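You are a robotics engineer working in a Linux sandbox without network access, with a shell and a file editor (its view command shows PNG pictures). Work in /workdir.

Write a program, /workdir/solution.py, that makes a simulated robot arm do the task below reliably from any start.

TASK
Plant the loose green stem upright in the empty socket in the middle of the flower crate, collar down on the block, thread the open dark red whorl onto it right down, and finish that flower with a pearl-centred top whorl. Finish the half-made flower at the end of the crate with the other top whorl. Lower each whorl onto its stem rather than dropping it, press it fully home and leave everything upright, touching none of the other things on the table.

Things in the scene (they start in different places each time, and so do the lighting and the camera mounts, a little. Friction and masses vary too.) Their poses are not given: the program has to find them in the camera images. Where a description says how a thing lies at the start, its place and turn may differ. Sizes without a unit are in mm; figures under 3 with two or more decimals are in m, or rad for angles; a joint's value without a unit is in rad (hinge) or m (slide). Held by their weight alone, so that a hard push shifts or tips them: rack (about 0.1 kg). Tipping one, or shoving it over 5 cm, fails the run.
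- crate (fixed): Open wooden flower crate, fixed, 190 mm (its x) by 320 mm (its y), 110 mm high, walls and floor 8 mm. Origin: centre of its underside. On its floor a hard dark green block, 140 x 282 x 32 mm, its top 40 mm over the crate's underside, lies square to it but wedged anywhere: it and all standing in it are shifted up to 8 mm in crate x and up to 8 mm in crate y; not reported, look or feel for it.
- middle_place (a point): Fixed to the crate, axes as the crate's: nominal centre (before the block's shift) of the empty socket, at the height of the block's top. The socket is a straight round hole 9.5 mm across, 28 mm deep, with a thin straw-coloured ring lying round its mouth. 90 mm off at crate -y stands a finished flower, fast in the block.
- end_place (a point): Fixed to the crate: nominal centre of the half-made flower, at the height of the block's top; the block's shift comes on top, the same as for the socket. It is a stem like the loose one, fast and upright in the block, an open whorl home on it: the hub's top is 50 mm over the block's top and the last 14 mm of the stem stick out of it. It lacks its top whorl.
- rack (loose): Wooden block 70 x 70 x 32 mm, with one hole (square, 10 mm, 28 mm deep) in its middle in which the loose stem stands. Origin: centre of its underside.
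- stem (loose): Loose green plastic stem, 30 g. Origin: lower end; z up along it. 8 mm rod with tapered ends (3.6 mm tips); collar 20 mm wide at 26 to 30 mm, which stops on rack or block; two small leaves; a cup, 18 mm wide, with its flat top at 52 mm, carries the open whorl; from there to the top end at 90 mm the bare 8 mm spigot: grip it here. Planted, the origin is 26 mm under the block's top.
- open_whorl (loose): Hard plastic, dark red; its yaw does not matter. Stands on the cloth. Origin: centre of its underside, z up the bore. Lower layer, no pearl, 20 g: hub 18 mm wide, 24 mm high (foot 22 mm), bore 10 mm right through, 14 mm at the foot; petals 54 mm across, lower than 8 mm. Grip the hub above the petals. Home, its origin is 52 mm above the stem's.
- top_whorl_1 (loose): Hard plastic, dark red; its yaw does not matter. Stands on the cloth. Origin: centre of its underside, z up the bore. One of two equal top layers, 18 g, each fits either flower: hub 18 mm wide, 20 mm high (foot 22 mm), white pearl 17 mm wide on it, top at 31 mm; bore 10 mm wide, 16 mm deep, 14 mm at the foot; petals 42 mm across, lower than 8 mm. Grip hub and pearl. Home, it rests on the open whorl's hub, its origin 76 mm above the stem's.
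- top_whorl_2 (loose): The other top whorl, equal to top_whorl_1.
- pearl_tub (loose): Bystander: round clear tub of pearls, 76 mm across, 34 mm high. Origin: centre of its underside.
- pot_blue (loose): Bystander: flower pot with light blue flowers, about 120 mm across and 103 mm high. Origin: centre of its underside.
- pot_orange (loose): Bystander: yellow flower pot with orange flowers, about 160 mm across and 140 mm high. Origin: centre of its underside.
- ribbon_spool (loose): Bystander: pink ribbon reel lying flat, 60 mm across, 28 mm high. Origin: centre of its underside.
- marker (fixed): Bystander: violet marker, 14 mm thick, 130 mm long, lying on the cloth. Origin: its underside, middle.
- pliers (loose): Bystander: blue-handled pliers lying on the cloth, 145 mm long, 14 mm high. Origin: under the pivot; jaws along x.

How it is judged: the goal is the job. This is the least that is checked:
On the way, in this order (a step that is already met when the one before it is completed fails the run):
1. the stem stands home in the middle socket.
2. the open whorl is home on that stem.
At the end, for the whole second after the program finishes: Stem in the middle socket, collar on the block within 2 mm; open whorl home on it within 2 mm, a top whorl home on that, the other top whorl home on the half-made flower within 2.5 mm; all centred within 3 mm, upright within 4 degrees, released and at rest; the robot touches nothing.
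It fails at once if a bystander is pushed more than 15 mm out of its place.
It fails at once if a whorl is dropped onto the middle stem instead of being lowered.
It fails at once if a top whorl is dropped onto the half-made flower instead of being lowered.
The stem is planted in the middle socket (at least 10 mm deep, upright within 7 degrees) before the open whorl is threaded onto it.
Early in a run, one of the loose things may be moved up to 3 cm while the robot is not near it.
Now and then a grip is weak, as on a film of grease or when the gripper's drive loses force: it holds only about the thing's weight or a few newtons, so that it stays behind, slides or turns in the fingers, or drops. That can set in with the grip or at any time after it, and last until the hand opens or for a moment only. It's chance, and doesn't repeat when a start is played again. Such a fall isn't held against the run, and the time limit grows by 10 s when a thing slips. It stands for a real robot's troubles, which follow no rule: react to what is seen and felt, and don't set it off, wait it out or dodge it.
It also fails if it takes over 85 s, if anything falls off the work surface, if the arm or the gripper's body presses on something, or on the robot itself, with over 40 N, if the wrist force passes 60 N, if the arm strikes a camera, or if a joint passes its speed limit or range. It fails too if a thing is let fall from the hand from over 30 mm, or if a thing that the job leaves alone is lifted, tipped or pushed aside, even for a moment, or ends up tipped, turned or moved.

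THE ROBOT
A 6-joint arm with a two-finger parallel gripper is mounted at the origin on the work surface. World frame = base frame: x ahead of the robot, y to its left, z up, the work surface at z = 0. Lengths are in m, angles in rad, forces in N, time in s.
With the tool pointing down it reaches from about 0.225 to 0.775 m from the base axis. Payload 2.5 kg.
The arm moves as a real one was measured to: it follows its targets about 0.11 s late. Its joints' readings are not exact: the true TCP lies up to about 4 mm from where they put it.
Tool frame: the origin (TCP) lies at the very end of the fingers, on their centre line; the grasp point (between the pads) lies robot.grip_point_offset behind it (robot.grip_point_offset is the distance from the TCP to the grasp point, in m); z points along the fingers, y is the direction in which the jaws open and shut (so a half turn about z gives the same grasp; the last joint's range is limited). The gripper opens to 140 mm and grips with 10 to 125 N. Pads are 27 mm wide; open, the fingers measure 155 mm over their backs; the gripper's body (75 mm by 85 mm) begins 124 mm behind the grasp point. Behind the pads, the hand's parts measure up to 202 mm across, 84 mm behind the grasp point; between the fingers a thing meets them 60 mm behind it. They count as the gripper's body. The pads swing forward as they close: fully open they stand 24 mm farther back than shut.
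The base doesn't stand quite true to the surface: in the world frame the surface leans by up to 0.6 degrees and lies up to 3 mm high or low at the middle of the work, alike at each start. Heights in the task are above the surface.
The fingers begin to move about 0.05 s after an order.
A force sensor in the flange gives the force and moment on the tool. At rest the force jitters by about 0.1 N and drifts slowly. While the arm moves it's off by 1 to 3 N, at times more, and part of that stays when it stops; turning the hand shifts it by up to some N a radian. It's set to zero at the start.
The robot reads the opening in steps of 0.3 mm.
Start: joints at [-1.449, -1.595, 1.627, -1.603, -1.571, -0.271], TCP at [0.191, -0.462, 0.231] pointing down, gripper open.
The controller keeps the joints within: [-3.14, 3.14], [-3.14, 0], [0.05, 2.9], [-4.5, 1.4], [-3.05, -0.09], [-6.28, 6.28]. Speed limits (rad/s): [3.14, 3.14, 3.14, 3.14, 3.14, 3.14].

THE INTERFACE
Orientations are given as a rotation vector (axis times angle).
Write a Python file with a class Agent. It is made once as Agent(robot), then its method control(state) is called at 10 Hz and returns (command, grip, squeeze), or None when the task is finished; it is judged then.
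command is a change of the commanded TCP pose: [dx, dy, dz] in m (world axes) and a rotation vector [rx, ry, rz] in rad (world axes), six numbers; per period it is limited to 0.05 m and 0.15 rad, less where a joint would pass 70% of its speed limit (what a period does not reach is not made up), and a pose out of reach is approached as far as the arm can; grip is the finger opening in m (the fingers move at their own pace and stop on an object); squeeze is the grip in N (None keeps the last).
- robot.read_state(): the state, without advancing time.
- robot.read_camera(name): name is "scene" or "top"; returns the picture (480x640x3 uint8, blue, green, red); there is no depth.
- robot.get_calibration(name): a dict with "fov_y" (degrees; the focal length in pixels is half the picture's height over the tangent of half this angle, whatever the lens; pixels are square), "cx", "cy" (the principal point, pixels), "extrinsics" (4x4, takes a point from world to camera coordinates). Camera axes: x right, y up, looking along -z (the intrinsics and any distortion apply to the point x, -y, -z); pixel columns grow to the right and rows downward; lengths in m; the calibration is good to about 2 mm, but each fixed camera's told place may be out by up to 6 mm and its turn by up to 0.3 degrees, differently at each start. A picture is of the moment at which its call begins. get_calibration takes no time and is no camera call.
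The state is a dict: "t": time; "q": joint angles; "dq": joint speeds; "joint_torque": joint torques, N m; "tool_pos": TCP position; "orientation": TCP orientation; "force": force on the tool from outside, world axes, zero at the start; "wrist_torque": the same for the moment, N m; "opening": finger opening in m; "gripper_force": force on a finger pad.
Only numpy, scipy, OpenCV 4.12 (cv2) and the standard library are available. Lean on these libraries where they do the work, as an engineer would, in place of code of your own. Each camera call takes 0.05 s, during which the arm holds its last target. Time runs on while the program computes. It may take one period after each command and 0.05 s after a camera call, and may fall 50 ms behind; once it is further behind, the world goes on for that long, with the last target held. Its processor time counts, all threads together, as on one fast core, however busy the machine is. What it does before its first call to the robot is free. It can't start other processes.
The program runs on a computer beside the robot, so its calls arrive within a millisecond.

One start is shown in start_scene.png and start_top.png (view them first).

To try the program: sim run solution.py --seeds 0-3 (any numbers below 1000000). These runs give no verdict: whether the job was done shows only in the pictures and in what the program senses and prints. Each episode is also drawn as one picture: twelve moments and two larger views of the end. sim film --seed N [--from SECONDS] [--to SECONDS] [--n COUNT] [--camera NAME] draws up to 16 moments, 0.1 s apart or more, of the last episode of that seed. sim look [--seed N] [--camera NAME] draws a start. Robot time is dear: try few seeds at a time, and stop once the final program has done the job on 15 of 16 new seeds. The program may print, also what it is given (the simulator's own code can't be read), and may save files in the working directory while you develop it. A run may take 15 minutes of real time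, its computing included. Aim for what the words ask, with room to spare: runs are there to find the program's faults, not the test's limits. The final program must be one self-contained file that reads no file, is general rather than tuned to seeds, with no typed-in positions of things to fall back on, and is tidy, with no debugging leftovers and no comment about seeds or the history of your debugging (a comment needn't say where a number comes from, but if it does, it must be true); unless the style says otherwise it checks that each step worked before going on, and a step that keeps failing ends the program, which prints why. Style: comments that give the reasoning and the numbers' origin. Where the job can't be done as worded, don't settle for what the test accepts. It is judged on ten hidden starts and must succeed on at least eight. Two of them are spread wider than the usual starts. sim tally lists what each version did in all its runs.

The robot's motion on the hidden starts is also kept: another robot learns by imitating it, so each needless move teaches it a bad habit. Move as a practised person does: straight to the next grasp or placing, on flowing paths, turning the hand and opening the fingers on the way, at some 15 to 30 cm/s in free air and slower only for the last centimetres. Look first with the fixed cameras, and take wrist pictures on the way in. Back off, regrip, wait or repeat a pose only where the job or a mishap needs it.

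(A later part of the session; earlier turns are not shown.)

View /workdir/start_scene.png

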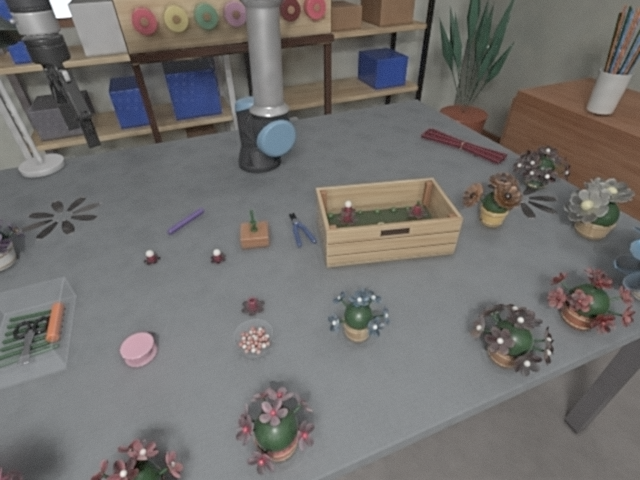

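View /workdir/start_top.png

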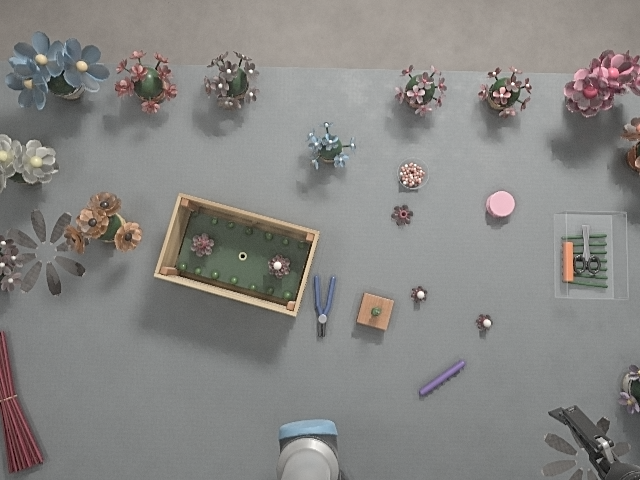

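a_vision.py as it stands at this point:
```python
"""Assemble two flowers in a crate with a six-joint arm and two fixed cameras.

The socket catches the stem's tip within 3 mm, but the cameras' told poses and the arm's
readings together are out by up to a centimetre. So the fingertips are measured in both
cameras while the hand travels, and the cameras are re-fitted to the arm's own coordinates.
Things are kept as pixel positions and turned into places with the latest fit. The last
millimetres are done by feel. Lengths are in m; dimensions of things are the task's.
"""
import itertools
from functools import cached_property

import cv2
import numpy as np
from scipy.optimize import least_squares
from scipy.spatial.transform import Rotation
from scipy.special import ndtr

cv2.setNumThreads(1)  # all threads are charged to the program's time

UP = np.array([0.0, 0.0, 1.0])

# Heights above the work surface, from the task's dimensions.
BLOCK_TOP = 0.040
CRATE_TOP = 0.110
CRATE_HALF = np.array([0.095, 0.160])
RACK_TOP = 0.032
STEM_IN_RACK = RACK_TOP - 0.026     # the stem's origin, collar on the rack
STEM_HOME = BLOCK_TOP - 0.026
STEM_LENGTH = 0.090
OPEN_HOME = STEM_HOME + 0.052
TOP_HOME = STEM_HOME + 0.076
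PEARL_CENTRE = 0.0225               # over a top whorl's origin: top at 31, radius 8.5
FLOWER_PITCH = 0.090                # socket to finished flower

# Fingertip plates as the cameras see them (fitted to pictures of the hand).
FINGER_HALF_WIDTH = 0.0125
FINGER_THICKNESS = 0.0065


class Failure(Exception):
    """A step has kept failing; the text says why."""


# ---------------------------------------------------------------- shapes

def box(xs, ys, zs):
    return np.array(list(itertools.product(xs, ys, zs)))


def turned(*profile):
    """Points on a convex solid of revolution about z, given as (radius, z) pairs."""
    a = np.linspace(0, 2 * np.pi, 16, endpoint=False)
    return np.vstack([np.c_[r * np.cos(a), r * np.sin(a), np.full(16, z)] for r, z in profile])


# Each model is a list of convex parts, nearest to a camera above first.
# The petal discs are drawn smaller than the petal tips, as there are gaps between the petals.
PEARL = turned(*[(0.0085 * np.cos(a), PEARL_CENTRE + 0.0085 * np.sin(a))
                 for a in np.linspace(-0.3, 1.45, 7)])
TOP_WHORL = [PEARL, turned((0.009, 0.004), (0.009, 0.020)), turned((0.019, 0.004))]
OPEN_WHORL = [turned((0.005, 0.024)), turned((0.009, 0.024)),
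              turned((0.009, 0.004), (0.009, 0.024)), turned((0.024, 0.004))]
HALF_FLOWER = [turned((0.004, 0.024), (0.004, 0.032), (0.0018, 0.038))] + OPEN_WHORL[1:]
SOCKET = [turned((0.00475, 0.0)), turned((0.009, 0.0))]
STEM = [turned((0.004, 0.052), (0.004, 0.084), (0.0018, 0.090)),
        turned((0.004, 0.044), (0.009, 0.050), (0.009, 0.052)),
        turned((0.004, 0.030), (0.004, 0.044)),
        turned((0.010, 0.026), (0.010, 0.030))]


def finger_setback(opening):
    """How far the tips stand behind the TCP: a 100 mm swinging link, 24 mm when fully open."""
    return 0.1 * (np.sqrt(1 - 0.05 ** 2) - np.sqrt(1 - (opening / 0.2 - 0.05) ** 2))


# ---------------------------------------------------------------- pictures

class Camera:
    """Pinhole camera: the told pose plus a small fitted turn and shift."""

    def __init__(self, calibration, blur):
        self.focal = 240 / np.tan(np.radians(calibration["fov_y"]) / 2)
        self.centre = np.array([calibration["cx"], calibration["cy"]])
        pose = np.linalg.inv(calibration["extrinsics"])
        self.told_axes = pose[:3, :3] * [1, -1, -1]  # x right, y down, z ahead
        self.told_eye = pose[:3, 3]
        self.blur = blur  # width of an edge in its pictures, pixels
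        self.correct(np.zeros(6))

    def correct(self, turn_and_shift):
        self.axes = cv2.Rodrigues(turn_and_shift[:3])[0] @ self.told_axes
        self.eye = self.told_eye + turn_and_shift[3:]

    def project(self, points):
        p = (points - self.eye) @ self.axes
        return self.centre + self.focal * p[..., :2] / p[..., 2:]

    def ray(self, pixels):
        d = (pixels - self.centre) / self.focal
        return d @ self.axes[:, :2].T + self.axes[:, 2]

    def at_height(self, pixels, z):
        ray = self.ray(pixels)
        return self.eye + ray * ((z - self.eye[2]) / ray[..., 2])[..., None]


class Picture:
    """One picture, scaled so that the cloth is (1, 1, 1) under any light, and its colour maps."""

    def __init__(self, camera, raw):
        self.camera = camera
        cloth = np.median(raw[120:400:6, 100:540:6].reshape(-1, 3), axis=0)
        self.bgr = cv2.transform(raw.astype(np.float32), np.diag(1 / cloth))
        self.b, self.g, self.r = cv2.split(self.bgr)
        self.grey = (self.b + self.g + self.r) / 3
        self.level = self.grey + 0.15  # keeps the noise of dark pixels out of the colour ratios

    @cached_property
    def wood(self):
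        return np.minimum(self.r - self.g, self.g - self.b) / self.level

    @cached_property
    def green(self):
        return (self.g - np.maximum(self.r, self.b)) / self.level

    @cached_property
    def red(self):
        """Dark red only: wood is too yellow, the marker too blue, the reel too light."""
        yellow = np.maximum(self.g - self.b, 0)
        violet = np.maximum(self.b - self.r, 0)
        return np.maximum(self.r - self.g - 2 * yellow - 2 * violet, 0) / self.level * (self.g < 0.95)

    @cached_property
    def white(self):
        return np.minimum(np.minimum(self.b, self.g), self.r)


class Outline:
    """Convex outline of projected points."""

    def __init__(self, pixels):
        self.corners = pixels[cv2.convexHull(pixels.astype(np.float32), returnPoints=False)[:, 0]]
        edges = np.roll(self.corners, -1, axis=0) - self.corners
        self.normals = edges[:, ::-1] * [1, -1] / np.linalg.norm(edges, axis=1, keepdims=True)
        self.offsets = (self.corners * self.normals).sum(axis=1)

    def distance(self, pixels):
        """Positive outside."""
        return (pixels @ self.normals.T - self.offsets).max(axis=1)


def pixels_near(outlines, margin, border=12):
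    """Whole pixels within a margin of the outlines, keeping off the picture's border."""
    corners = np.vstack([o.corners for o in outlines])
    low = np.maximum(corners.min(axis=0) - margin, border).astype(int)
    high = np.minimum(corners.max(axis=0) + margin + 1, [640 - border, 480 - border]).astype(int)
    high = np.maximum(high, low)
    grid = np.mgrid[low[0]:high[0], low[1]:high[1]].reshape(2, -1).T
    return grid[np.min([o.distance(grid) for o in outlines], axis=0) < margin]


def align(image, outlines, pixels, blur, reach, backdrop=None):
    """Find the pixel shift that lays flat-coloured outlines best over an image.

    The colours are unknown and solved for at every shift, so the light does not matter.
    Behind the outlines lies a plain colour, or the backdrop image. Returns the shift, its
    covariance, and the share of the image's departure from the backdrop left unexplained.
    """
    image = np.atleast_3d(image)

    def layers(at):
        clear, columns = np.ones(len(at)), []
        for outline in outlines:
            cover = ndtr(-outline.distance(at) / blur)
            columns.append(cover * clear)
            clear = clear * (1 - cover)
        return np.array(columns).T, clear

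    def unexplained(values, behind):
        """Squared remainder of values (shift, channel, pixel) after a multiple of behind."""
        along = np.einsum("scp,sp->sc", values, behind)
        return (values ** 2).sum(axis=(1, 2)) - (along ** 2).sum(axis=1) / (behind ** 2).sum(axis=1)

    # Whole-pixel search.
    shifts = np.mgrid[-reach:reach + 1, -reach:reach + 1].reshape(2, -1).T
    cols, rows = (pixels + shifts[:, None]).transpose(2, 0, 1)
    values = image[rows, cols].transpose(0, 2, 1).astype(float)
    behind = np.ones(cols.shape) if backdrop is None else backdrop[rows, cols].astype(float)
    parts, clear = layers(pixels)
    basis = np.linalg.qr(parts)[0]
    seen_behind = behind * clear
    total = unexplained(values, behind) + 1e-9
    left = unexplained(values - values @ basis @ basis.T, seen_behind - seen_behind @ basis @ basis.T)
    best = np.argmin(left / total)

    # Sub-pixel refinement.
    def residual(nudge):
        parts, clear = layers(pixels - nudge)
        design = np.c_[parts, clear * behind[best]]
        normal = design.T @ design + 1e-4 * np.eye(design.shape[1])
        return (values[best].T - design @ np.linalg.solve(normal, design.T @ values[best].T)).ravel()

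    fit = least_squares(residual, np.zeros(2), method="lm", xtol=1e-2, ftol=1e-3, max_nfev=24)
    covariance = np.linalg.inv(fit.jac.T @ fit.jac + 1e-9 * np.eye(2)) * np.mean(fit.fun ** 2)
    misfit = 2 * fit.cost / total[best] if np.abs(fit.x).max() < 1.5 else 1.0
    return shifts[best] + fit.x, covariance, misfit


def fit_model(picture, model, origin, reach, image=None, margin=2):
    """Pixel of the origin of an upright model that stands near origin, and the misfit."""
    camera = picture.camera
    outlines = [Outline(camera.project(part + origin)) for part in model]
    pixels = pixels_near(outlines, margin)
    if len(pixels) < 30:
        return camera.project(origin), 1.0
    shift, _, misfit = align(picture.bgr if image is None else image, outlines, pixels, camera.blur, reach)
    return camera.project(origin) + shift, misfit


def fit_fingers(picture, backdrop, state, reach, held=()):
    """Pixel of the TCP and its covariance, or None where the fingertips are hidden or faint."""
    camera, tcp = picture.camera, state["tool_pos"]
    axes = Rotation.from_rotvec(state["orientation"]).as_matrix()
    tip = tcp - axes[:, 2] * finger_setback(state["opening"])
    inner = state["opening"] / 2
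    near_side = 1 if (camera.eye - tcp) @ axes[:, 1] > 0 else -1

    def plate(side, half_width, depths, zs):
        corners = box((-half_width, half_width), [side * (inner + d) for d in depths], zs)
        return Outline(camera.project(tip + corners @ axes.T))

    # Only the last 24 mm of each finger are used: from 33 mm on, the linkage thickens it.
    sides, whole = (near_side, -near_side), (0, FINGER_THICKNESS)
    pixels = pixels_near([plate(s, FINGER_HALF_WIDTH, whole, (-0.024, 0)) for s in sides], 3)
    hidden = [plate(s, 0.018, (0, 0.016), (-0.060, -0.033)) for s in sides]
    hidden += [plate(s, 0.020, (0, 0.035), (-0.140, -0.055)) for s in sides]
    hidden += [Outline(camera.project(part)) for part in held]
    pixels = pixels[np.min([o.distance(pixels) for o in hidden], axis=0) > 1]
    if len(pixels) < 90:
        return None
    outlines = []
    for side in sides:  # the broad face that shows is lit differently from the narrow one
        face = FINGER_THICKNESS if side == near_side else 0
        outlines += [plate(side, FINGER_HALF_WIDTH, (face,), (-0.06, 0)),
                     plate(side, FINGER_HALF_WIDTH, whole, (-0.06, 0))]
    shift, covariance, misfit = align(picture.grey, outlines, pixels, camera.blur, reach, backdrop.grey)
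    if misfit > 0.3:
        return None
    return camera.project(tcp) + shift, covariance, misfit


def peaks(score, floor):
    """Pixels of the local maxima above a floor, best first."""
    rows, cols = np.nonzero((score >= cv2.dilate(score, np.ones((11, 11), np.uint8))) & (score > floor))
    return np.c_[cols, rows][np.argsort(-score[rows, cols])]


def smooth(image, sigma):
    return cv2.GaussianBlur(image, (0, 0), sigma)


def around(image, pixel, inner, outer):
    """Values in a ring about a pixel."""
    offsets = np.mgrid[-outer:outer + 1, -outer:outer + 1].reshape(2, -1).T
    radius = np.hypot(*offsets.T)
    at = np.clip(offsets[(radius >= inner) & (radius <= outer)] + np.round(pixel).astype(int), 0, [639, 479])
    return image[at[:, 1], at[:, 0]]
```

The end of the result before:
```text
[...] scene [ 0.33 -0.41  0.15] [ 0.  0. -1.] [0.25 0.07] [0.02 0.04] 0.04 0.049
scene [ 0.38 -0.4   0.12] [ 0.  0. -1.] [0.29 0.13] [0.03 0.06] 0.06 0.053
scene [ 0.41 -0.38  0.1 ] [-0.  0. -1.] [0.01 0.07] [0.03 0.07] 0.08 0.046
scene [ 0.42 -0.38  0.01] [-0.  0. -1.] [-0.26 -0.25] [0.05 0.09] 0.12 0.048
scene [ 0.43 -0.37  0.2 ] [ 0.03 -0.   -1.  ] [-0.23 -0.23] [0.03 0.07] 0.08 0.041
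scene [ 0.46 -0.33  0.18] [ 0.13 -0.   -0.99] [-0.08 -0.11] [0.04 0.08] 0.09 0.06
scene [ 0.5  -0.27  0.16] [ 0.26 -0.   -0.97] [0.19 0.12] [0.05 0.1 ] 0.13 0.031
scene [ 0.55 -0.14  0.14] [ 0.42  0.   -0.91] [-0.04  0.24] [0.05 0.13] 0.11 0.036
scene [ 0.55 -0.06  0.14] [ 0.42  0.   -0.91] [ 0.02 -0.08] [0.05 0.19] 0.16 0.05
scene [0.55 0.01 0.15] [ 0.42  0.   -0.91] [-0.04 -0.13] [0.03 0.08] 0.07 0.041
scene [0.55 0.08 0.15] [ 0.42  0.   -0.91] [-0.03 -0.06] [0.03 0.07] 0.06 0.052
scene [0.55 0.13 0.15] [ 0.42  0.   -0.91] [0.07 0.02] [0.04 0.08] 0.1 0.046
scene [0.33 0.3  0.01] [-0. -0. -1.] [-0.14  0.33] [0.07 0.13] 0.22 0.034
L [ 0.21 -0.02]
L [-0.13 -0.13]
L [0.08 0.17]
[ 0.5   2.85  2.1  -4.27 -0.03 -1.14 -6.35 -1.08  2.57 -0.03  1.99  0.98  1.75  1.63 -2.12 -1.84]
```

```bash
cd /workdir; python3 - <<'E'
s=open('a_vision.py').read()
s=s.replace("    return camera.project(tcp) + shift, covariance, misfit\n","    return camera.project(tcp) + shift, covariance\n")
s=s.replace("if misfit > 0.3:","if misfit > 0.2:")
s=s.replace("""HALF_FLOWER = [turned((0.004, 0.024), (0.004, 0.032), (0.0018, 0.038))] + OPEN_WHORL[1:]
""","""PETALS = [turned((0.025, 0.004))]
""")
s=s.replace("finger_setback(state[\"opening\"])\n","(finger_setback(state[\"opening\"]) + FINGER_END)\n")
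s=s.replace("FINGER_THICKNESS = 0.0065\n","FINGER_THICKNESS = 0.0065\nFINGER_END = 0.001                  # the visible end lies this far behind the TCP\n")
s=s.replace("""    @cached_property
    def white(self):
        return np.minimum(np.minimum(self.b, self.g), self.r)
""","""    @cached_property
    def white(self):
        return np.minimum(np.minimum(self.b, self.g), self.r)

    @cached_property
    def spots(self):
        \"\"\"High on white spots of a pearl's size, about 7 pixels across.\"\"\"
        return smooth(self.white, 2) - smooth(self.white, 5)
""")
open('a_vision.py','w').write(s)
E
cat > b_world.py <<'E'


# ---------------------------------------------------------------- where things are

class Spot:
    """A place as a camera saw it: a pixel and its known height over the work surface."""

    def __init__(self, camera, pixel, height):
        self.camera, self.pixel, self.height = camera, np.asarray(pixel, float), height


class World:
    """The cameras, the work surface and the things, all in the arm's own coordinates."""

    # Expected errors (one sigma) of each camera's turn and shift: the task's bounds for the
    # camera and the arm together. Then of the surface's height and its two slopes: touching
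    # it showed it within 1.5 mm of z = 0 as the arm reads it.
    PRIOR = np.array(([0.004] * 3 + [0.004] * 3) * 2 + [0.0015, 0.003, 0.003])

    def __init__(self, robot):
        self.robot = robot
        self.top = Camera(robot.get_calibration("top"), blur=0.55)
        self.scene = Camera(robot.get_calibration("scene"), blur=0.9)
        self.fit = np.zeros(len(self.PRIOR))
        self.sightings = {self.top: [], self.scene: []}  # TCP, its pixel, whitening matrix
        self.landmarks = []                              # top pixel, height, scene pixel
        self.start = robot.read_state()["tool_pos"]
        self.first = {camera: self.picture(camera) for camera in (self.top, self.scene)}
        self.survey(self.first[self.top])

    def picture(self, camera):
        return Picture(camera, self.robot.read_camera("top" if camera is self.top else "scene"))

    def surface(self, point):
        height, slope_x, slope_y = self.fit[12:]
        return height + slope_x * (point[..., 0] - 0.5) + slope_y * point[..., 1]

    def locate(self, camera, pixel, height):
        return camera.at_height(pixel, height + self.surface(camera.at_height(pixel, height)))

    def place(self, spot):
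        return self.locate(spot.camera, spot.pixel, spot.height)

    def over_surface(self, point, height):
        return np.r_[point[:2], self.surface(point) + height]

    # -- fitting the cameras to the arm

    def sight_fingers(self, camera, held=()):
        """Take a picture, measure the fingertips in it and re-fit. Returns the picture."""
        state = self.robot.read_state()
        picture = self.picture(camera)
        # The first picture serves as the empty backdrop, except where the hand stood in it.
        if np.linalg.norm(state["tool_pos"] - self.start) > 0.06:
            reach = 3 if len(self.sightings[camera]) >= 3 else 7  # 7 px: the 16 mm worst case
            seen = fit_fingers(picture, self.first[camera], state, reach, held)
            if seen is not None:
                # Neighbouring pixels share their noise, and sightings scatter by 0.15 px anyway.
                spread = np.linalg.cholesky(4 * seen[1] + 0.15 ** 2 * np.eye(2))
                self.sightings[camera].append((state["tool_pos"], seen[0], np.linalg.inv(spread)))
                self.refit()
        return picture

    def refit(self):
        """Camera poses and surface that best explain the fingertip sightings and the landmarks."""
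        sightings = [(camera, *map(np.array, zip(*seen))) for camera, seen in self.sightings.items() if seen]
        landmarks = list(map(np.array, zip(*self.landmarks)))

        def apply(scaled):
            self.fit = scaled * self.PRIOR
            self.top.correct(self.fit[:6])
            self.scene.correct(self.fit[6:12])

        def residual(scaled):
            apply(scaled)
            errors = [np.einsum("nij,nj->ni", whiten, camera.project(tcps) - pixels)
                      for camera, tcps, pixels, whiten in sightings]
            if landmarks:
                points = self.locate(self.top, landmarks[0], landmarks[1])
                errors.append((self.scene.project(points) - landmarks[2]) / 0.25)
            errors = np.concatenate(errors).ravel()
            # Beyond about two sigma a measurement's pull stops growing: a glint can spoil one.
            return np.r_[scaled, errors / (1 + (errors / 2) ** 2) ** 0.25]

        apply(least_squares(residual, self.fit / self.PRIOR, method="lm", ftol=1e-3, max_nfev=100).x)

    def add_landmark(self, model, spot, reach):
        """Tie the two cameras together by a white thing that both see."""
        picture = self.first[self.scene]
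        pixel, misfit = fit_model(picture, model, self.place(spot), reach, picture.white)
        if misfit < 0.35:
            self.landmarks.append((spot.pixel, spot.height, pixel))
            self.refit()

    # -- finding things

    def survey(self, picture):
        """Find everything in the first top picture."""
        top = self.top
        # The block is by far the largest green patch, and the socket is at its middle.
        _, labels, stats, _ = cv2.connectedComponentsWithStats((smooth(picture.green, 1) > 0.05).astype(np.uint8))
        block = np.argwhere(labels == 1 + np.argmax(stats[1:, cv2.CC_STAT_AREA]))[:, ::-1]
        middle = np.array(cv2.minAreaRect(block.astype(np.float32))[0])
        pixel, misfit = fit_model(picture, SOCKET, top.at_height(middle, BLOCK_TOP), 14)
        if misfit > 0.4:
            raise Failure("the socket's ring was not found")
        self.socket = Spot(top, pixel, BLOCK_TOP)
        socket = self.place(self.socket)

        def off_pitch(pixel):
            return abs(flat_distance(top.at_height(pixel, TOP_HOME + PEARL_CENTRE), socket) - FLOWER_PITCH)

        pearl = next((p for p in peaks(picture.spots, 0.25) if off_pitch(p) < 0.008), None)
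        if pearl is None:
            raise Failure("the finished flower was not found")
        origin = top.at_height(pearl, TOP_HOME + PEARL_CENTRE) - UP * PEARL_CENTRE
        finished = Spot(top, fit_model(picture, [PEARL], origin, 1)[0], TOP_HOME)
        along = unit((socket - self.place(finished))[:2])
        self.crate_axes = np.array([[along[1], -along[0]], along])

        # The half-made flower stands opposite the finished one: a not-green disc on the block.
        origin = np.r_[socket[:2] + FLOWER_PITCH * along, OPEN_HOME]
        pixel, misfit = fit_model(picture, PETALS, origin, 6, picture.green)
        if misfit > 0.8:
            raise Failure("the half-made flower was not found")
        self.half_flower = Spot(top, pixel, OPEN_HOME)

        def loose(point):
            return in_reach(point) and self.crate_distance(point) > 0

        tops = self.find_top_whorls(picture, loose)[:2]
        stem, whorl = self.find_stem(picture, loose), self.find_open_whorl(picture, loose)
        if stem is None or whorl is None or len(tops) < 2:
            raise Failure("the stem and the three whorls were not all found")
        self.loose = {"stem": stem, "open whorl": whorl, "top whorl 1": tops[0], "top whorl 2": tops[1]}
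        for spot in tops + [finished]:
            self.add_landmark([PEARL], spot, 3 if self.landmarks else 8)
        self.add_landmark(SOCKET, self.socket, 2)  # often hidden by the crate's wall

    def crate_distance(self, points):
        """Level distance from the crate's outside; negative within. Good to the block's 8 mm."""
        local = (points[..., :2] - self.place(self.socket)[:2]) @ self.crate_axes.T
        return (np.abs(local) - CRATE_HALF).max(axis=-1)

    def find_stem(self, picture, wanted):
        """The stem in its rack, from above: green, ringed by wood. The rack's outline is the
        sharper measure of the two, as the leaves blur the stem's own."""
        for pixel in peaks(np.minimum(smooth(picture.green, 1.5), smooth(picture.wood, 8)), 0.02):
            origin = self.locate(self.top, pixel, 0.045)
            if not wanted(origin) or np.mean(around(picture.wood, pixel, 9, 12) > 0.05) < 0.8:
                continue
            # A square's edge directions all agree once their angles are multiplied by four.
            gx, gy = (around(cv2.Sobel(picture.wood, -1, *d), pixel, 11, 21) for d in ((1, 0), (0, 1)))
            angle = np.angle(np.sum((gx + 1j * gy) ** 4)) / 4
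            edge = self.locate(self.top, pixel + [np.cos(angle), np.sin(angle)], 0.045) - origin
            turn = Rotation.from_rotvec(UP * np.arctan2(edge[1], edge[0]))
            rack = turn.apply(box((-0.035, 0.035), (-0.035, 0.035), (-STEM_IN_RACK, 0.026)))
            pixel, misfit = fit_model(picture, STEM + [rack], self.over_surface(origin, STEM_IN_RACK),
                                      3, picture.wood, margin=3)
            if misfit < 0.3:
                return Spot(self.top, pixel, STEM_IN_RACK)
        return None

    def find_top_whorls(self, picture, wanted, floor=0.0):
        """Upright top whorls, clearest first: a solid white spot with dark red round it."""
        camera, found = picture.camera, []
        for pixel in peaks(picture.spots, 0.25):
            origin = self.locate(camera, pixel, floor + PEARL_CENTRE) - UP * PEARL_CENTRE
            if (wanted(origin) and around(picture.white, pixel, 0, 1).min() > 1.05
                    and around(picture.red, pixel, 4, 8).mean() > 0.015
                    and around(picture.grey, pixel, 6, 8).mean() < 0.95):  # not in the tub
                pixel, misfit = fit_model(picture, [PEARL], origin, 1, picture.white)
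                if misfit < 0.35:
                    found.append(Spot(camera, pixel, floor))
        return found

    def find_open_whorl(self, picture, wanted, floor=0.0):
        """The upright open whorl: the reddest patch without a pearl."""
        camera = picture.camera
        for pixel in peaks(smooth(picture.red, 3), 0.12):
            origin = self.locate(camera, pixel, floor + 0.012) - UP * 0.012
            if wanted(origin) and around(picture.spots, pixel, 0, 6).max() < 0.2:
                pixel, misfit = fit_model(picture, OPEN_WHORL, origin, 3)
                if misfit < 0.8:
                    return Spot(camera, pixel, floor)
        return None

    def look_again(self, name, picture):
        """Follow a loose thing that may have been moved (by up to 3 cm). True if it was seen."""
        old = self.loose[name]

        def near(point):
            return flat_distance(point, self.place(old)) < 0.04

        if name == "stem":
            new = self.find_stem(picture, near)
        elif name == "open whorl":
            new = self.find_open_whorl(picture, near, old.height)
        else:
            new = next(iter(self.find_top_whorls(picture, near, old.height)), None)
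        # The first, unshadowed view from above is kept unless the thing has clearly moved.
        tolerance = 0.002 if picture.camera is self.top else 0.005
        if new is not None and flat_distance(self.place(new), self.place(old)) > tolerance:
            self.loose[name] = new
        return new is not None

    def jaw_direction(self, point, opening, preferred):
        """Direction of the jaws, as near the preferred as leaves the hand room at this TCP."""
        picture = self.first[self.top]
        pixel = np.round(self.top.project(point)).astype(int)
        grid = np.clip(np.mgrid[-24:25, -24:25].reshape(2, -1).T + pixel, 0, [639, 479])
        coloured = np.ptp(picture.bgr[grid[:, 1], grid[:, 0]], axis=1) > 0.2
        low = self.locate(self.top, grid[coloured], 0.02)[:, :2] - point[:2]
        low = low[np.linalg.norm(low, axis=1) > 0.029] if point[2] < RACK_TOP + 0.01 else low[:0]
        # The hand widens above the tips; this is its half size at the height of the crate's rim.
        rim = CRATE_TOP - point[2]
        half_length = opening / 2 + np.interp(rim, [0.03, 0.05, 0.10], [0.012, 0.030, 0.045])
        hand = box((-0.02, 0.02), (-half_length, half_length))

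        def cost(yaw):
            axes = jaw_frame(yaw).as_matrix()[:2, :2]
            wall = self.crate_distance(point[:2] + hand @ axes.T)
            room = wall.min() if self.crate_distance(point) > 0 else -wall.max() - 0.008
            gaps = np.abs(low @ axes) - [FINGER_HALF_WIDTH, opening / 2 + FINGER_THICKNESS]
            room = min(room - 0.008, gaps.max(axis=1).min(initial=1))
            return abs(yaw - preferred) - 500 * min(room, 0.008)  # 3 mm of room outweigh a quarter turn

        return min(preferred + np.radians(np.arange(-90, 91, 10)), key=cost)
E
cat > c_agent.py <<'E'


# ---------------------------------------------------------------- moving

def flowing_path(points, blends, start_speed, end_speed):
    """Positions, one per period, along a polyline whose corners are rounded.

    blends gives for each inner point how far before and after it the rounding reaches.
    """
    pieces, here = [], points[0]
    u = np.linspace(0, 1, 40)[:, None]
    for before, corner, after, (lead, trail) in zip(points, points[1:], points[2:], blends):
        enter = corner + unit(before - corner) * min(lead, np.linalg.norm(here - corner))
        leave = corner + unit(after - corner) * min(trail, np.linalg.norm(after - corner))
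        pieces += [here + u * (enter - here), (1 - u) ** 2 * enter + 2 * u * (1 - u) * corner + u ** 2 * leave]
        here = leave
    path = np.vstack(pieces + [here + u * (points[-1] - here)])
    travelled = np.r_[0, np.cumsum(np.linalg.norm(np.diff(path, axis=0), axis=1))]
    if travelled[-1] < 1e-4:
        return path[-1:]
    s, ds = np.linspace(0, travelled[-1], 200, retstep=True)
    path = np.column_stack([np.interp(s, travelled, axis) for axis in path.T])

    bend = np.linalg.norm(np.gradient(np.gradient(path, ds, axis=0), ds, axis=0), axis=1)
    limit = np.minimum(CRUISE_SPEED, np.sqrt(1.5 * ACCELERATION / (bend + 1e-6)))
    limit[0], limit[-1] = start_speed, end_speed
    speed = np.sqrt((limit ** 2 + 2 * ACCELERATION * np.abs(s - s[:, None])).min(axis=1))
    times = np.r_[0, np.cumsum(2 * ds / (speed[1:] + speed[:-1]))]
    ticks = np.linspace(0, times[-1], int(np.ceil(times[-1] / PERIOD)) + 1)[1:]
    return np.column_stack([np.interp(ticks, times, axis) for axis in path.T])


class Mishap(Exception):
    """Something went wrong that another try may put right."""


class Part:
    """How a kind of thing is gripped and put home; heights are over its own origin."""

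    def __init__(self, width, grip_height, height, radius, travel):
        self.width, self.grip_height, self.height, self.radius = width, grip_height, height, radius
        self.travel = travel  # from first touch to home
        self.opening = width + 0.020


# The fingertips stay 4 to 6 mm clear of the cup and the petals.
STEM_PART = Part(width=0.008, grip_height=0.058, height=0.090, radius=0.010, travel=0.026)
OPEN_PART = Part(width=0.018, grip_height=0.012, height=0.024, radius=0.027, travel=0.038)
TOP_PART = Part(width=0.018, grip_height=0.0115, height=0.031, radius=0.021, travel=0.014)


class Agent:
    """The job is written as a generator that yields one command per period."""

    def __init__(self, robot):
        self.robot = robot
        self.state = robot.read_state()
        self.position = self.state["tool_pos"].copy()                    # commanded pose
        self.attitude = Rotation.from_rotvec(self.state["orientation"])
        self.grip = self.state["opening"]
        self.speed = 0.0
        self.job = self.run()

    def control(self, state):
        self.state = state
        try:
            return next(self.job, None)
        except Failure as failure:
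            print("Stopped:", failure)
            return None

    def step(self, position=None, attitude=None):
        """The command that takes the commanded pose to a new one."""
        shift = np.zeros(3) if position is None else position - self.position
        turn = Rotation.identity() if attitude is None else attitude * self.attitude.inv()
        self.position, self.attitude = self.position + shift, turn * self.attitude
        self.speed = np.linalg.norm(shift) / PERIOD
        return np.r_[shift, turn.as_rotvec()], self.grip, SQUEEZE

    def arc(self, goal, attitude, height, rise, reach, end_speed, watch):
        """Up, across at the given height and down to goal(), turning the hand on the way.

        The first rise metres are straight up, as are the last 2 cm down. The corners are cut
        as far as lets a load of the given reach clear the crate. goal is asked anew each period,
        and watch(distance still to go) is called after each.
        """
        start, end = self.position, goal()
        span = flat_distance(start, end)

        def blend(point):
            # A rounded corner has made 7/8 of its height at 40% of its length.
            wall = abs(self.world.crate_distance(point))
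            free = wall if self.world.crate_distance(point) > 0 else 0.07
            return min(max(1.5 * (free - reach), 0.015), span / 2)

        points = [start, np.r_[start[:2], height], np.r_[end[:2], height], end]
        blends = [(max(height - start[2] - rise, 0), blend(start)), (blend(end), max(height - end[2] - 0.02, 0))]
        if start[2] >= height:
            points, blends = points[:1] + points[2:], blends[1:]
        path = flowing_path(points, blends, self.speed, end_speed)
        progress = np.clip((path - start)[:, :2] @ unit((end - start)[:2]) / max(span, 1e-6), 0, 1)
        first, turn = self.attitude, (attitude * self.attitude.inv()).as_rotvec()
        correction = np.zeros(3)
        for point, share in zip(path, progress):
            correction += limited(share * (goal() - end) - correction, 0.008)
            yield self.step(point + correction, self.turned_towards(Rotation.from_rotvec(turn * share) * first))
            watch(flat_distance(point, end))
        while (attitude * self.attitude.inv()).magnitude() > 1e-6:
            yield self.step(attitude=self.turned_towards(attitude))

    def turned_towards(self, attitude):
        """At most 0.13 rad a period, safely under the controller's 0.15."""
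        return Rotation.from_rotvec(limited((attitude * self.attitude.inv()).as_rotvec(), 0.13)) * self.attitude

    # -- the job

    def run(self):
        world = self.world = World(self.robot)
        self.socket_shift = np.zeros(3)

        def middle(height):
            return lambda: world.over_surface(world.place(world.socket), height)

        def end():
            return world.over_surface(world.place(world.half_flower), TOP_HOME)

        tops = ["top whorl 1", "top whorl 2"]
        for name, part, home in [("stem", STEM_PART, middle(STEM_HOME)), ("open whorl", OPEN_PART, middle(OPEN_HOME)),
                                 (tops[0], TOP_PART, middle(TOP_HOME)), (tops[1], TOP_PART, end)]:
            for attempt in range(3):
                try:
                    yield from self.fetch(name, part)
                    yield from self.carry(name, part, home)
                    yield from self.press_home(part, home)
                    yield from self.release(part)
                    break
                except Mishap as mishap:
                    print(f"{self.state['t']:.1f} s: {name}: {mishap}")
                    self.grip = part.opening
                    for _ in range(3):
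                        yield self.step()
        for point in flowing_path([self.position, self.position + UP * 0.06], [], 0, 0):
            yield self.step(point)

    def fetch(self, name, part):
        world = self.world

        def goal():
            return world.place(world.loose[name]) + UP * part.grip_height

        yaw = world.jaw_direction(goal(), part.opening, JAWS_ACROSS)
        self.grip = part.opening
        ticks = itertools.count()
        looks = [0.25, 0.10]

        def watch(to_go):
            tick = next(ticks)
            if part is STEM_PART:
                if self.position[2] > goal()[2] + 0.015:
                    camera = world.top if tick % 2 and to_go > 0.08 else world.scene
                    picture = world.sight_fingers(camera)
                    if camera is world.top and to_go < 0.25:
                        world.look_again(name, picture)
            elif looks and to_go < looks[0]:
                looks.pop(0)
                if not world.look_again(name, world.picture(world.top)):
                    world.look_again(name, world.picture(world.scene))

        rise = max(TOP_HOME + TOP_PART.height + 0.005 - self.position[2], 0)
        yield from self.arc(lambda: goal() + UP * 0.006, jaw_frame(yaw), 0.16, rise, 0.035, 0.04, watch)
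        for point in flowing_path([self.position, goal()], [], 0.03, 0):
            yield self.step(point)
        yield self.step()
        self.grip = 0.0
        for _ in range(3):
            yield self.step()
        self.gripped_at = self.state["tool_pos"]
        self.held_width = self.state["opening"]
        if abs(self.held_width - part.width) > 0.003:
            raise Mishap("the fingers did not close on it")

    def check_held(self):
        if self.state["opening"] < self.held_width - 0.003:
            raise Mishap("it slipped out of the fingers")

    def in_hand(self, name):
        """From the TCP to the held thing's origin. The jaws have centred it in their direction."""
        offset = self.world.place(self.world.loose[name]) - self.gripped_at
        jaws = self.attitude.apply([0, 1, 0])
        return offset - jaws * (offset @ jaws)

    def carry(self, name, part, home):
        world = self.world

        def goal():
            return home() - self.in_hand(name) + UP * (part.travel + 0.006)

        def watch(to_go):
            self.check_held()
            if part is STEM_PART and self.position[2] > 0.11:
                origin = self.state["tool_pos"] + self.in_hand(name)
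                world.sight_fingers(world.scene, [p + origin for p in STEM])

        height = TOP_HOME + TOP_PART.height + 0.025 + part.grip_height
        rise = 0.032 if part is STEM_PART else 0.025
        yield from self.arc(goal, self.attitude, height, rise, max(part.radius, 0.03), 0.03, watch)
        self.offset = self.in_hand(name)

    def press_home(self, part, home):
        target = home() - self.offset
        yield self.step(np.r_[target[:2], self.position[2] - 0.002])
        zero = self.state["force"]
        while True:
            self.check_held()
            force = self.state["force"] - zero
            left = self.state["tool_pos"][2] - target[2]
            ahead = self.position[2] - target[2]
            side = np.r_[force[:2], 0]
            give = limited(unit(side) * max(np.linalg.norm(side) - 1.5, 0) * 0.00012, 0.001)
            if force[2] > 6:
                if left < 0.005 or True:
                    break
            if ahead < -0.008:
                raise Mishap("nothing was felt under it")
            down = 0.004 if 0.006 < ahead < part.travel - 0.005 else 0.002 if ahead > 0.003 else 0.001
            yield self.step(self.position + give - UP * down)
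        print("home", ((self.state["tool_pos"] - target) * 1000).round(1), force.round(1), round(self.state["t"], 1))
        yield self.step(np.r_[self.position[:2], self.state["tool_pos"][2]])

    def release(self, part):
        self.grip = part.opening
        for _ in range(2):
            yield self.step()
E
python3 - <<'E'
s=open('/workdir/a_vision.py').read()
s=s.replace('''class Failure''','''PERIOD = 0.1
CRUISE_SPEED = 0.30
ACCELERATION = 0.7
# A light grip: the parts weigh 0.3 N at most, and should one jam it slides in the pads
# well before the wrist's 60 N limit.
SQUEEZE = 20.0
JAWS_ACROSS = -np.pi / 2            # jaws along y: the scene camera looks between the fingers


class Failure''').replace("TCP\n\n\nPERIOD","TCP\n\nPERIOD")
s=s.replace('''def box(xs, ys, zs):
    return np.array(list(itertools.product(xs, ys, zs)))
''','''def unit(vector):
    return vector / max(np.linalg.norm(vector), 1e-12)


def limited(vector, length):
    return unit(vector) * min(np.linalg.norm(vector), length)


def flat_distance(a, b):
    return np.linalg.norm((a - b)[:2])


def in_reach(point):
    """In front of the arm and within its reach of 0.225 to 0.775 m, give or take."""
    return 0.2 < np.hypot(*point[:2]) < 0.8 and point[0] > 0.15 and point[1] < 0.55


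def jaw_frame(yaw):
    """The hand pointing down, its jaws opening in the level direction yaw."""
    jaws = np.array([np.cos(yaw), np.sin(yaw), 0])
    return Rotation.from_matrix(np.c_[np.cross(jaws, -UP), jaws, -UP])


def box(*extents):
    return np.array(list(itertools.product(*extents)))
''')
open('/workdir/a_vision.py','w').write(s)
E
cat > dev_tail.py <<'E'


import pickle as _pk, time as _tm, os as _os, traceback as _tb
_Agent=Agent
class _R:
    def __init__(s,r): s.r=r; s.pics=[]; s.grip_point_offset=r.grip_point_offset
    def read_state(s): return s.r.read_state()
    def get_calibration(s,n): return s.r.get_calibration(n)
    def read_camera(s,n):
        st=s.r.read_state(); im=s.r.read_camera(n); s.pics.append((n,st,im)); return im
class Agent(_Agent):
    def __init__(s,r):
        s.rr=_R(r); s.tr=[]; s.cal={c:r.get_calibration(c) for c in('top','scene')}; s.id='%d'%(_tm.time()*10%1e7); print('log',s.id)
        s.fh=open('d/r%s.pkl'%s.id,'wb'); _pk.dump(s.cal,s.fh); s.slow=0
        super().__init__(s.rr)
    def control(s,st):
        t=_tm.process_time()
        try: c=super().control(st)
        except Exception: print(_tb.format_exc()); c=None
        _pk.dump((st,s.position.copy(),s.grip,_tm.process_time()-t,s.rr.pics),s.fh); s.fh.flush(); s.rr.pics=[]
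        if c is None and hasattr(s,'world'):
            w=s.world; print('fit',(w.fit*1e3).round(1).tolist(),'n',[len(v) for v in w.sightings.values()],len(w.landmarks))
        return c
E
cat > mk.sh <<'E'
cat a_vision.py b_world.py c_agent.py > solution.py; cat solution.py dev_tail.py > dev.py
E
sh mk.sh; cat > t4.py <<'E'
from solution import *
import pickle,glob,time
class R:
    def __init__(s,d): s.d=d
    def get_calibration(s,n): return s.d[n][0]
    def read_state(s): return s.d['top'][1]
    def read_camera(s,n): return s.d[n][2]
np.set_printoptions(precision=1,suppress=True,linewidth=220)
for f in sorted(glob.glob('S/*')):
    t=time.time()
    try: w=World(R(pickle.load(open(f,'rb'))))
    except Failure as e: print(f,e);continue
    t=time.time()-t
    o=[]
    for n,sp in list(w.loose.items()):
        p=w.place(sp);o.append(round(np.degrees(w.jaw_direction(p+UP*(.058 if n=='stem' else .012),.038,JAWS_ACROSS))))
        if n!='stem':
            near=lambda q:flat_distance(q,p)<.04
            s=w.find_open_whorl(w.first[w.scene],near) if n=='open whorl' else next(iter(w.find_top_whorls(w.first[w.scene],near)),None)
            o.append(None if s is None else (w.place(s)-p)[:2]*1e3)
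    print(round(t,2),len(w.landmarks),*o)
E
python3 t4.py
```

```text
0.38 3 -90 -90 [4.1 1.1] -90 [-0.  0.] -90 [-0.2 -0.1]
0.49 4 -90 -90 [ 3.5 -0.3] -90 [0.1 0.2] -90 [ 0.1 -0.2]
0.42 3 -90 -90 [5.5 0.6] -90 [ 0.6 -0.3] -90 [-0.3  0.1]
0.34 4 -90 -90 [2.6 0. ] -90 [ 0.2 -0.1] -90 [-0.2 -0. ]
0.33 3 -90 -90 [3.3 0.1] -90 [0.1 0.1] -90 [-0.4 -0.1]
0.29 3 -90 -90 [2.3 0.6] -90 [ 0.1 -0. ] -90 [-0.1 -0.1]
0.27 3 -90 -90 [ 4.9 -0.4] -90 [-0.  0.] -90 [ 0.1 -0.1]
0.31 3 -90 -90 [ 2.7 -1.5] -90 [ 0.4 -0.2] -90 [-0.1 -0. ]
0.33 3 -90 -90 [5.1 0.2] -90 [-0.2 -0. ] -90 [0.2 0.1]
0.46 4 -90 -90 [4.2 0.4] -90 [ 0.1 -0.1] -90 [-0.3 -0.1]
0.39 4 -90 -90 [ 3.5 -0.8] -90 [ 0.2 -0.1] -90 [-0.2 -0.1]
0.39 4 -90 -90 [ 4.7 -0.7] -90 [ 0.  -0.2] -90 [0.1 0. ]
0.38 4 -90 -90 [ 3.7 -1.3] -90 [0.1 0.1] -90 [-0.3 -0.3]
0.41 4 -90 -90 [ 5.3 -0.5] -30 [0.1 0.3] -90 [-0.2 -0.5]
0.36 4 -90 -90 [3.6 0.5] -90 [0.1 0.1] -90 [-0.  -0.1]
0.3 3 -90 -90 [10.1 -0.9] -90 [-0.  -0.2] -90 [-0.3  0.2]
0.33 3 -90 -90 [2.8 0.1] -90 [-0.1  0. ] -90 [-0.1 -0.2]
0.38 3 -90 -90 [ 3.8 -0.8] -90 [ 0.1 -0.4] -90 [-0.1  0.2]
0.33 4 -90 -90 [4.4 1.2] -90 [-0.2  0. ] -90 [ 0.1 -0.3]
0.36 4 -90 -90 [ 3.7 -0.4] -90 [0.2 0.1] -90 [ 0.1 -0. ]
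0.48 4 -90 -100 [ 2.8 -0.8] -90 [-0.1  0. ] -90 [ 0.1 -0.1]
0.42 3 -90 -90 [3.1 0.1] -90 [-0.  -0.1] -90 [-0.  0.]
0.42 4 -90 -90 [ 3.7 -1. ] -90 [0.3 0.1] -90 [-0.5 -0.3]
0.33 4 -90 -90 [3.6 0.9] -90 [-0.1 -0.1] -90 [ 0. -0.]
```

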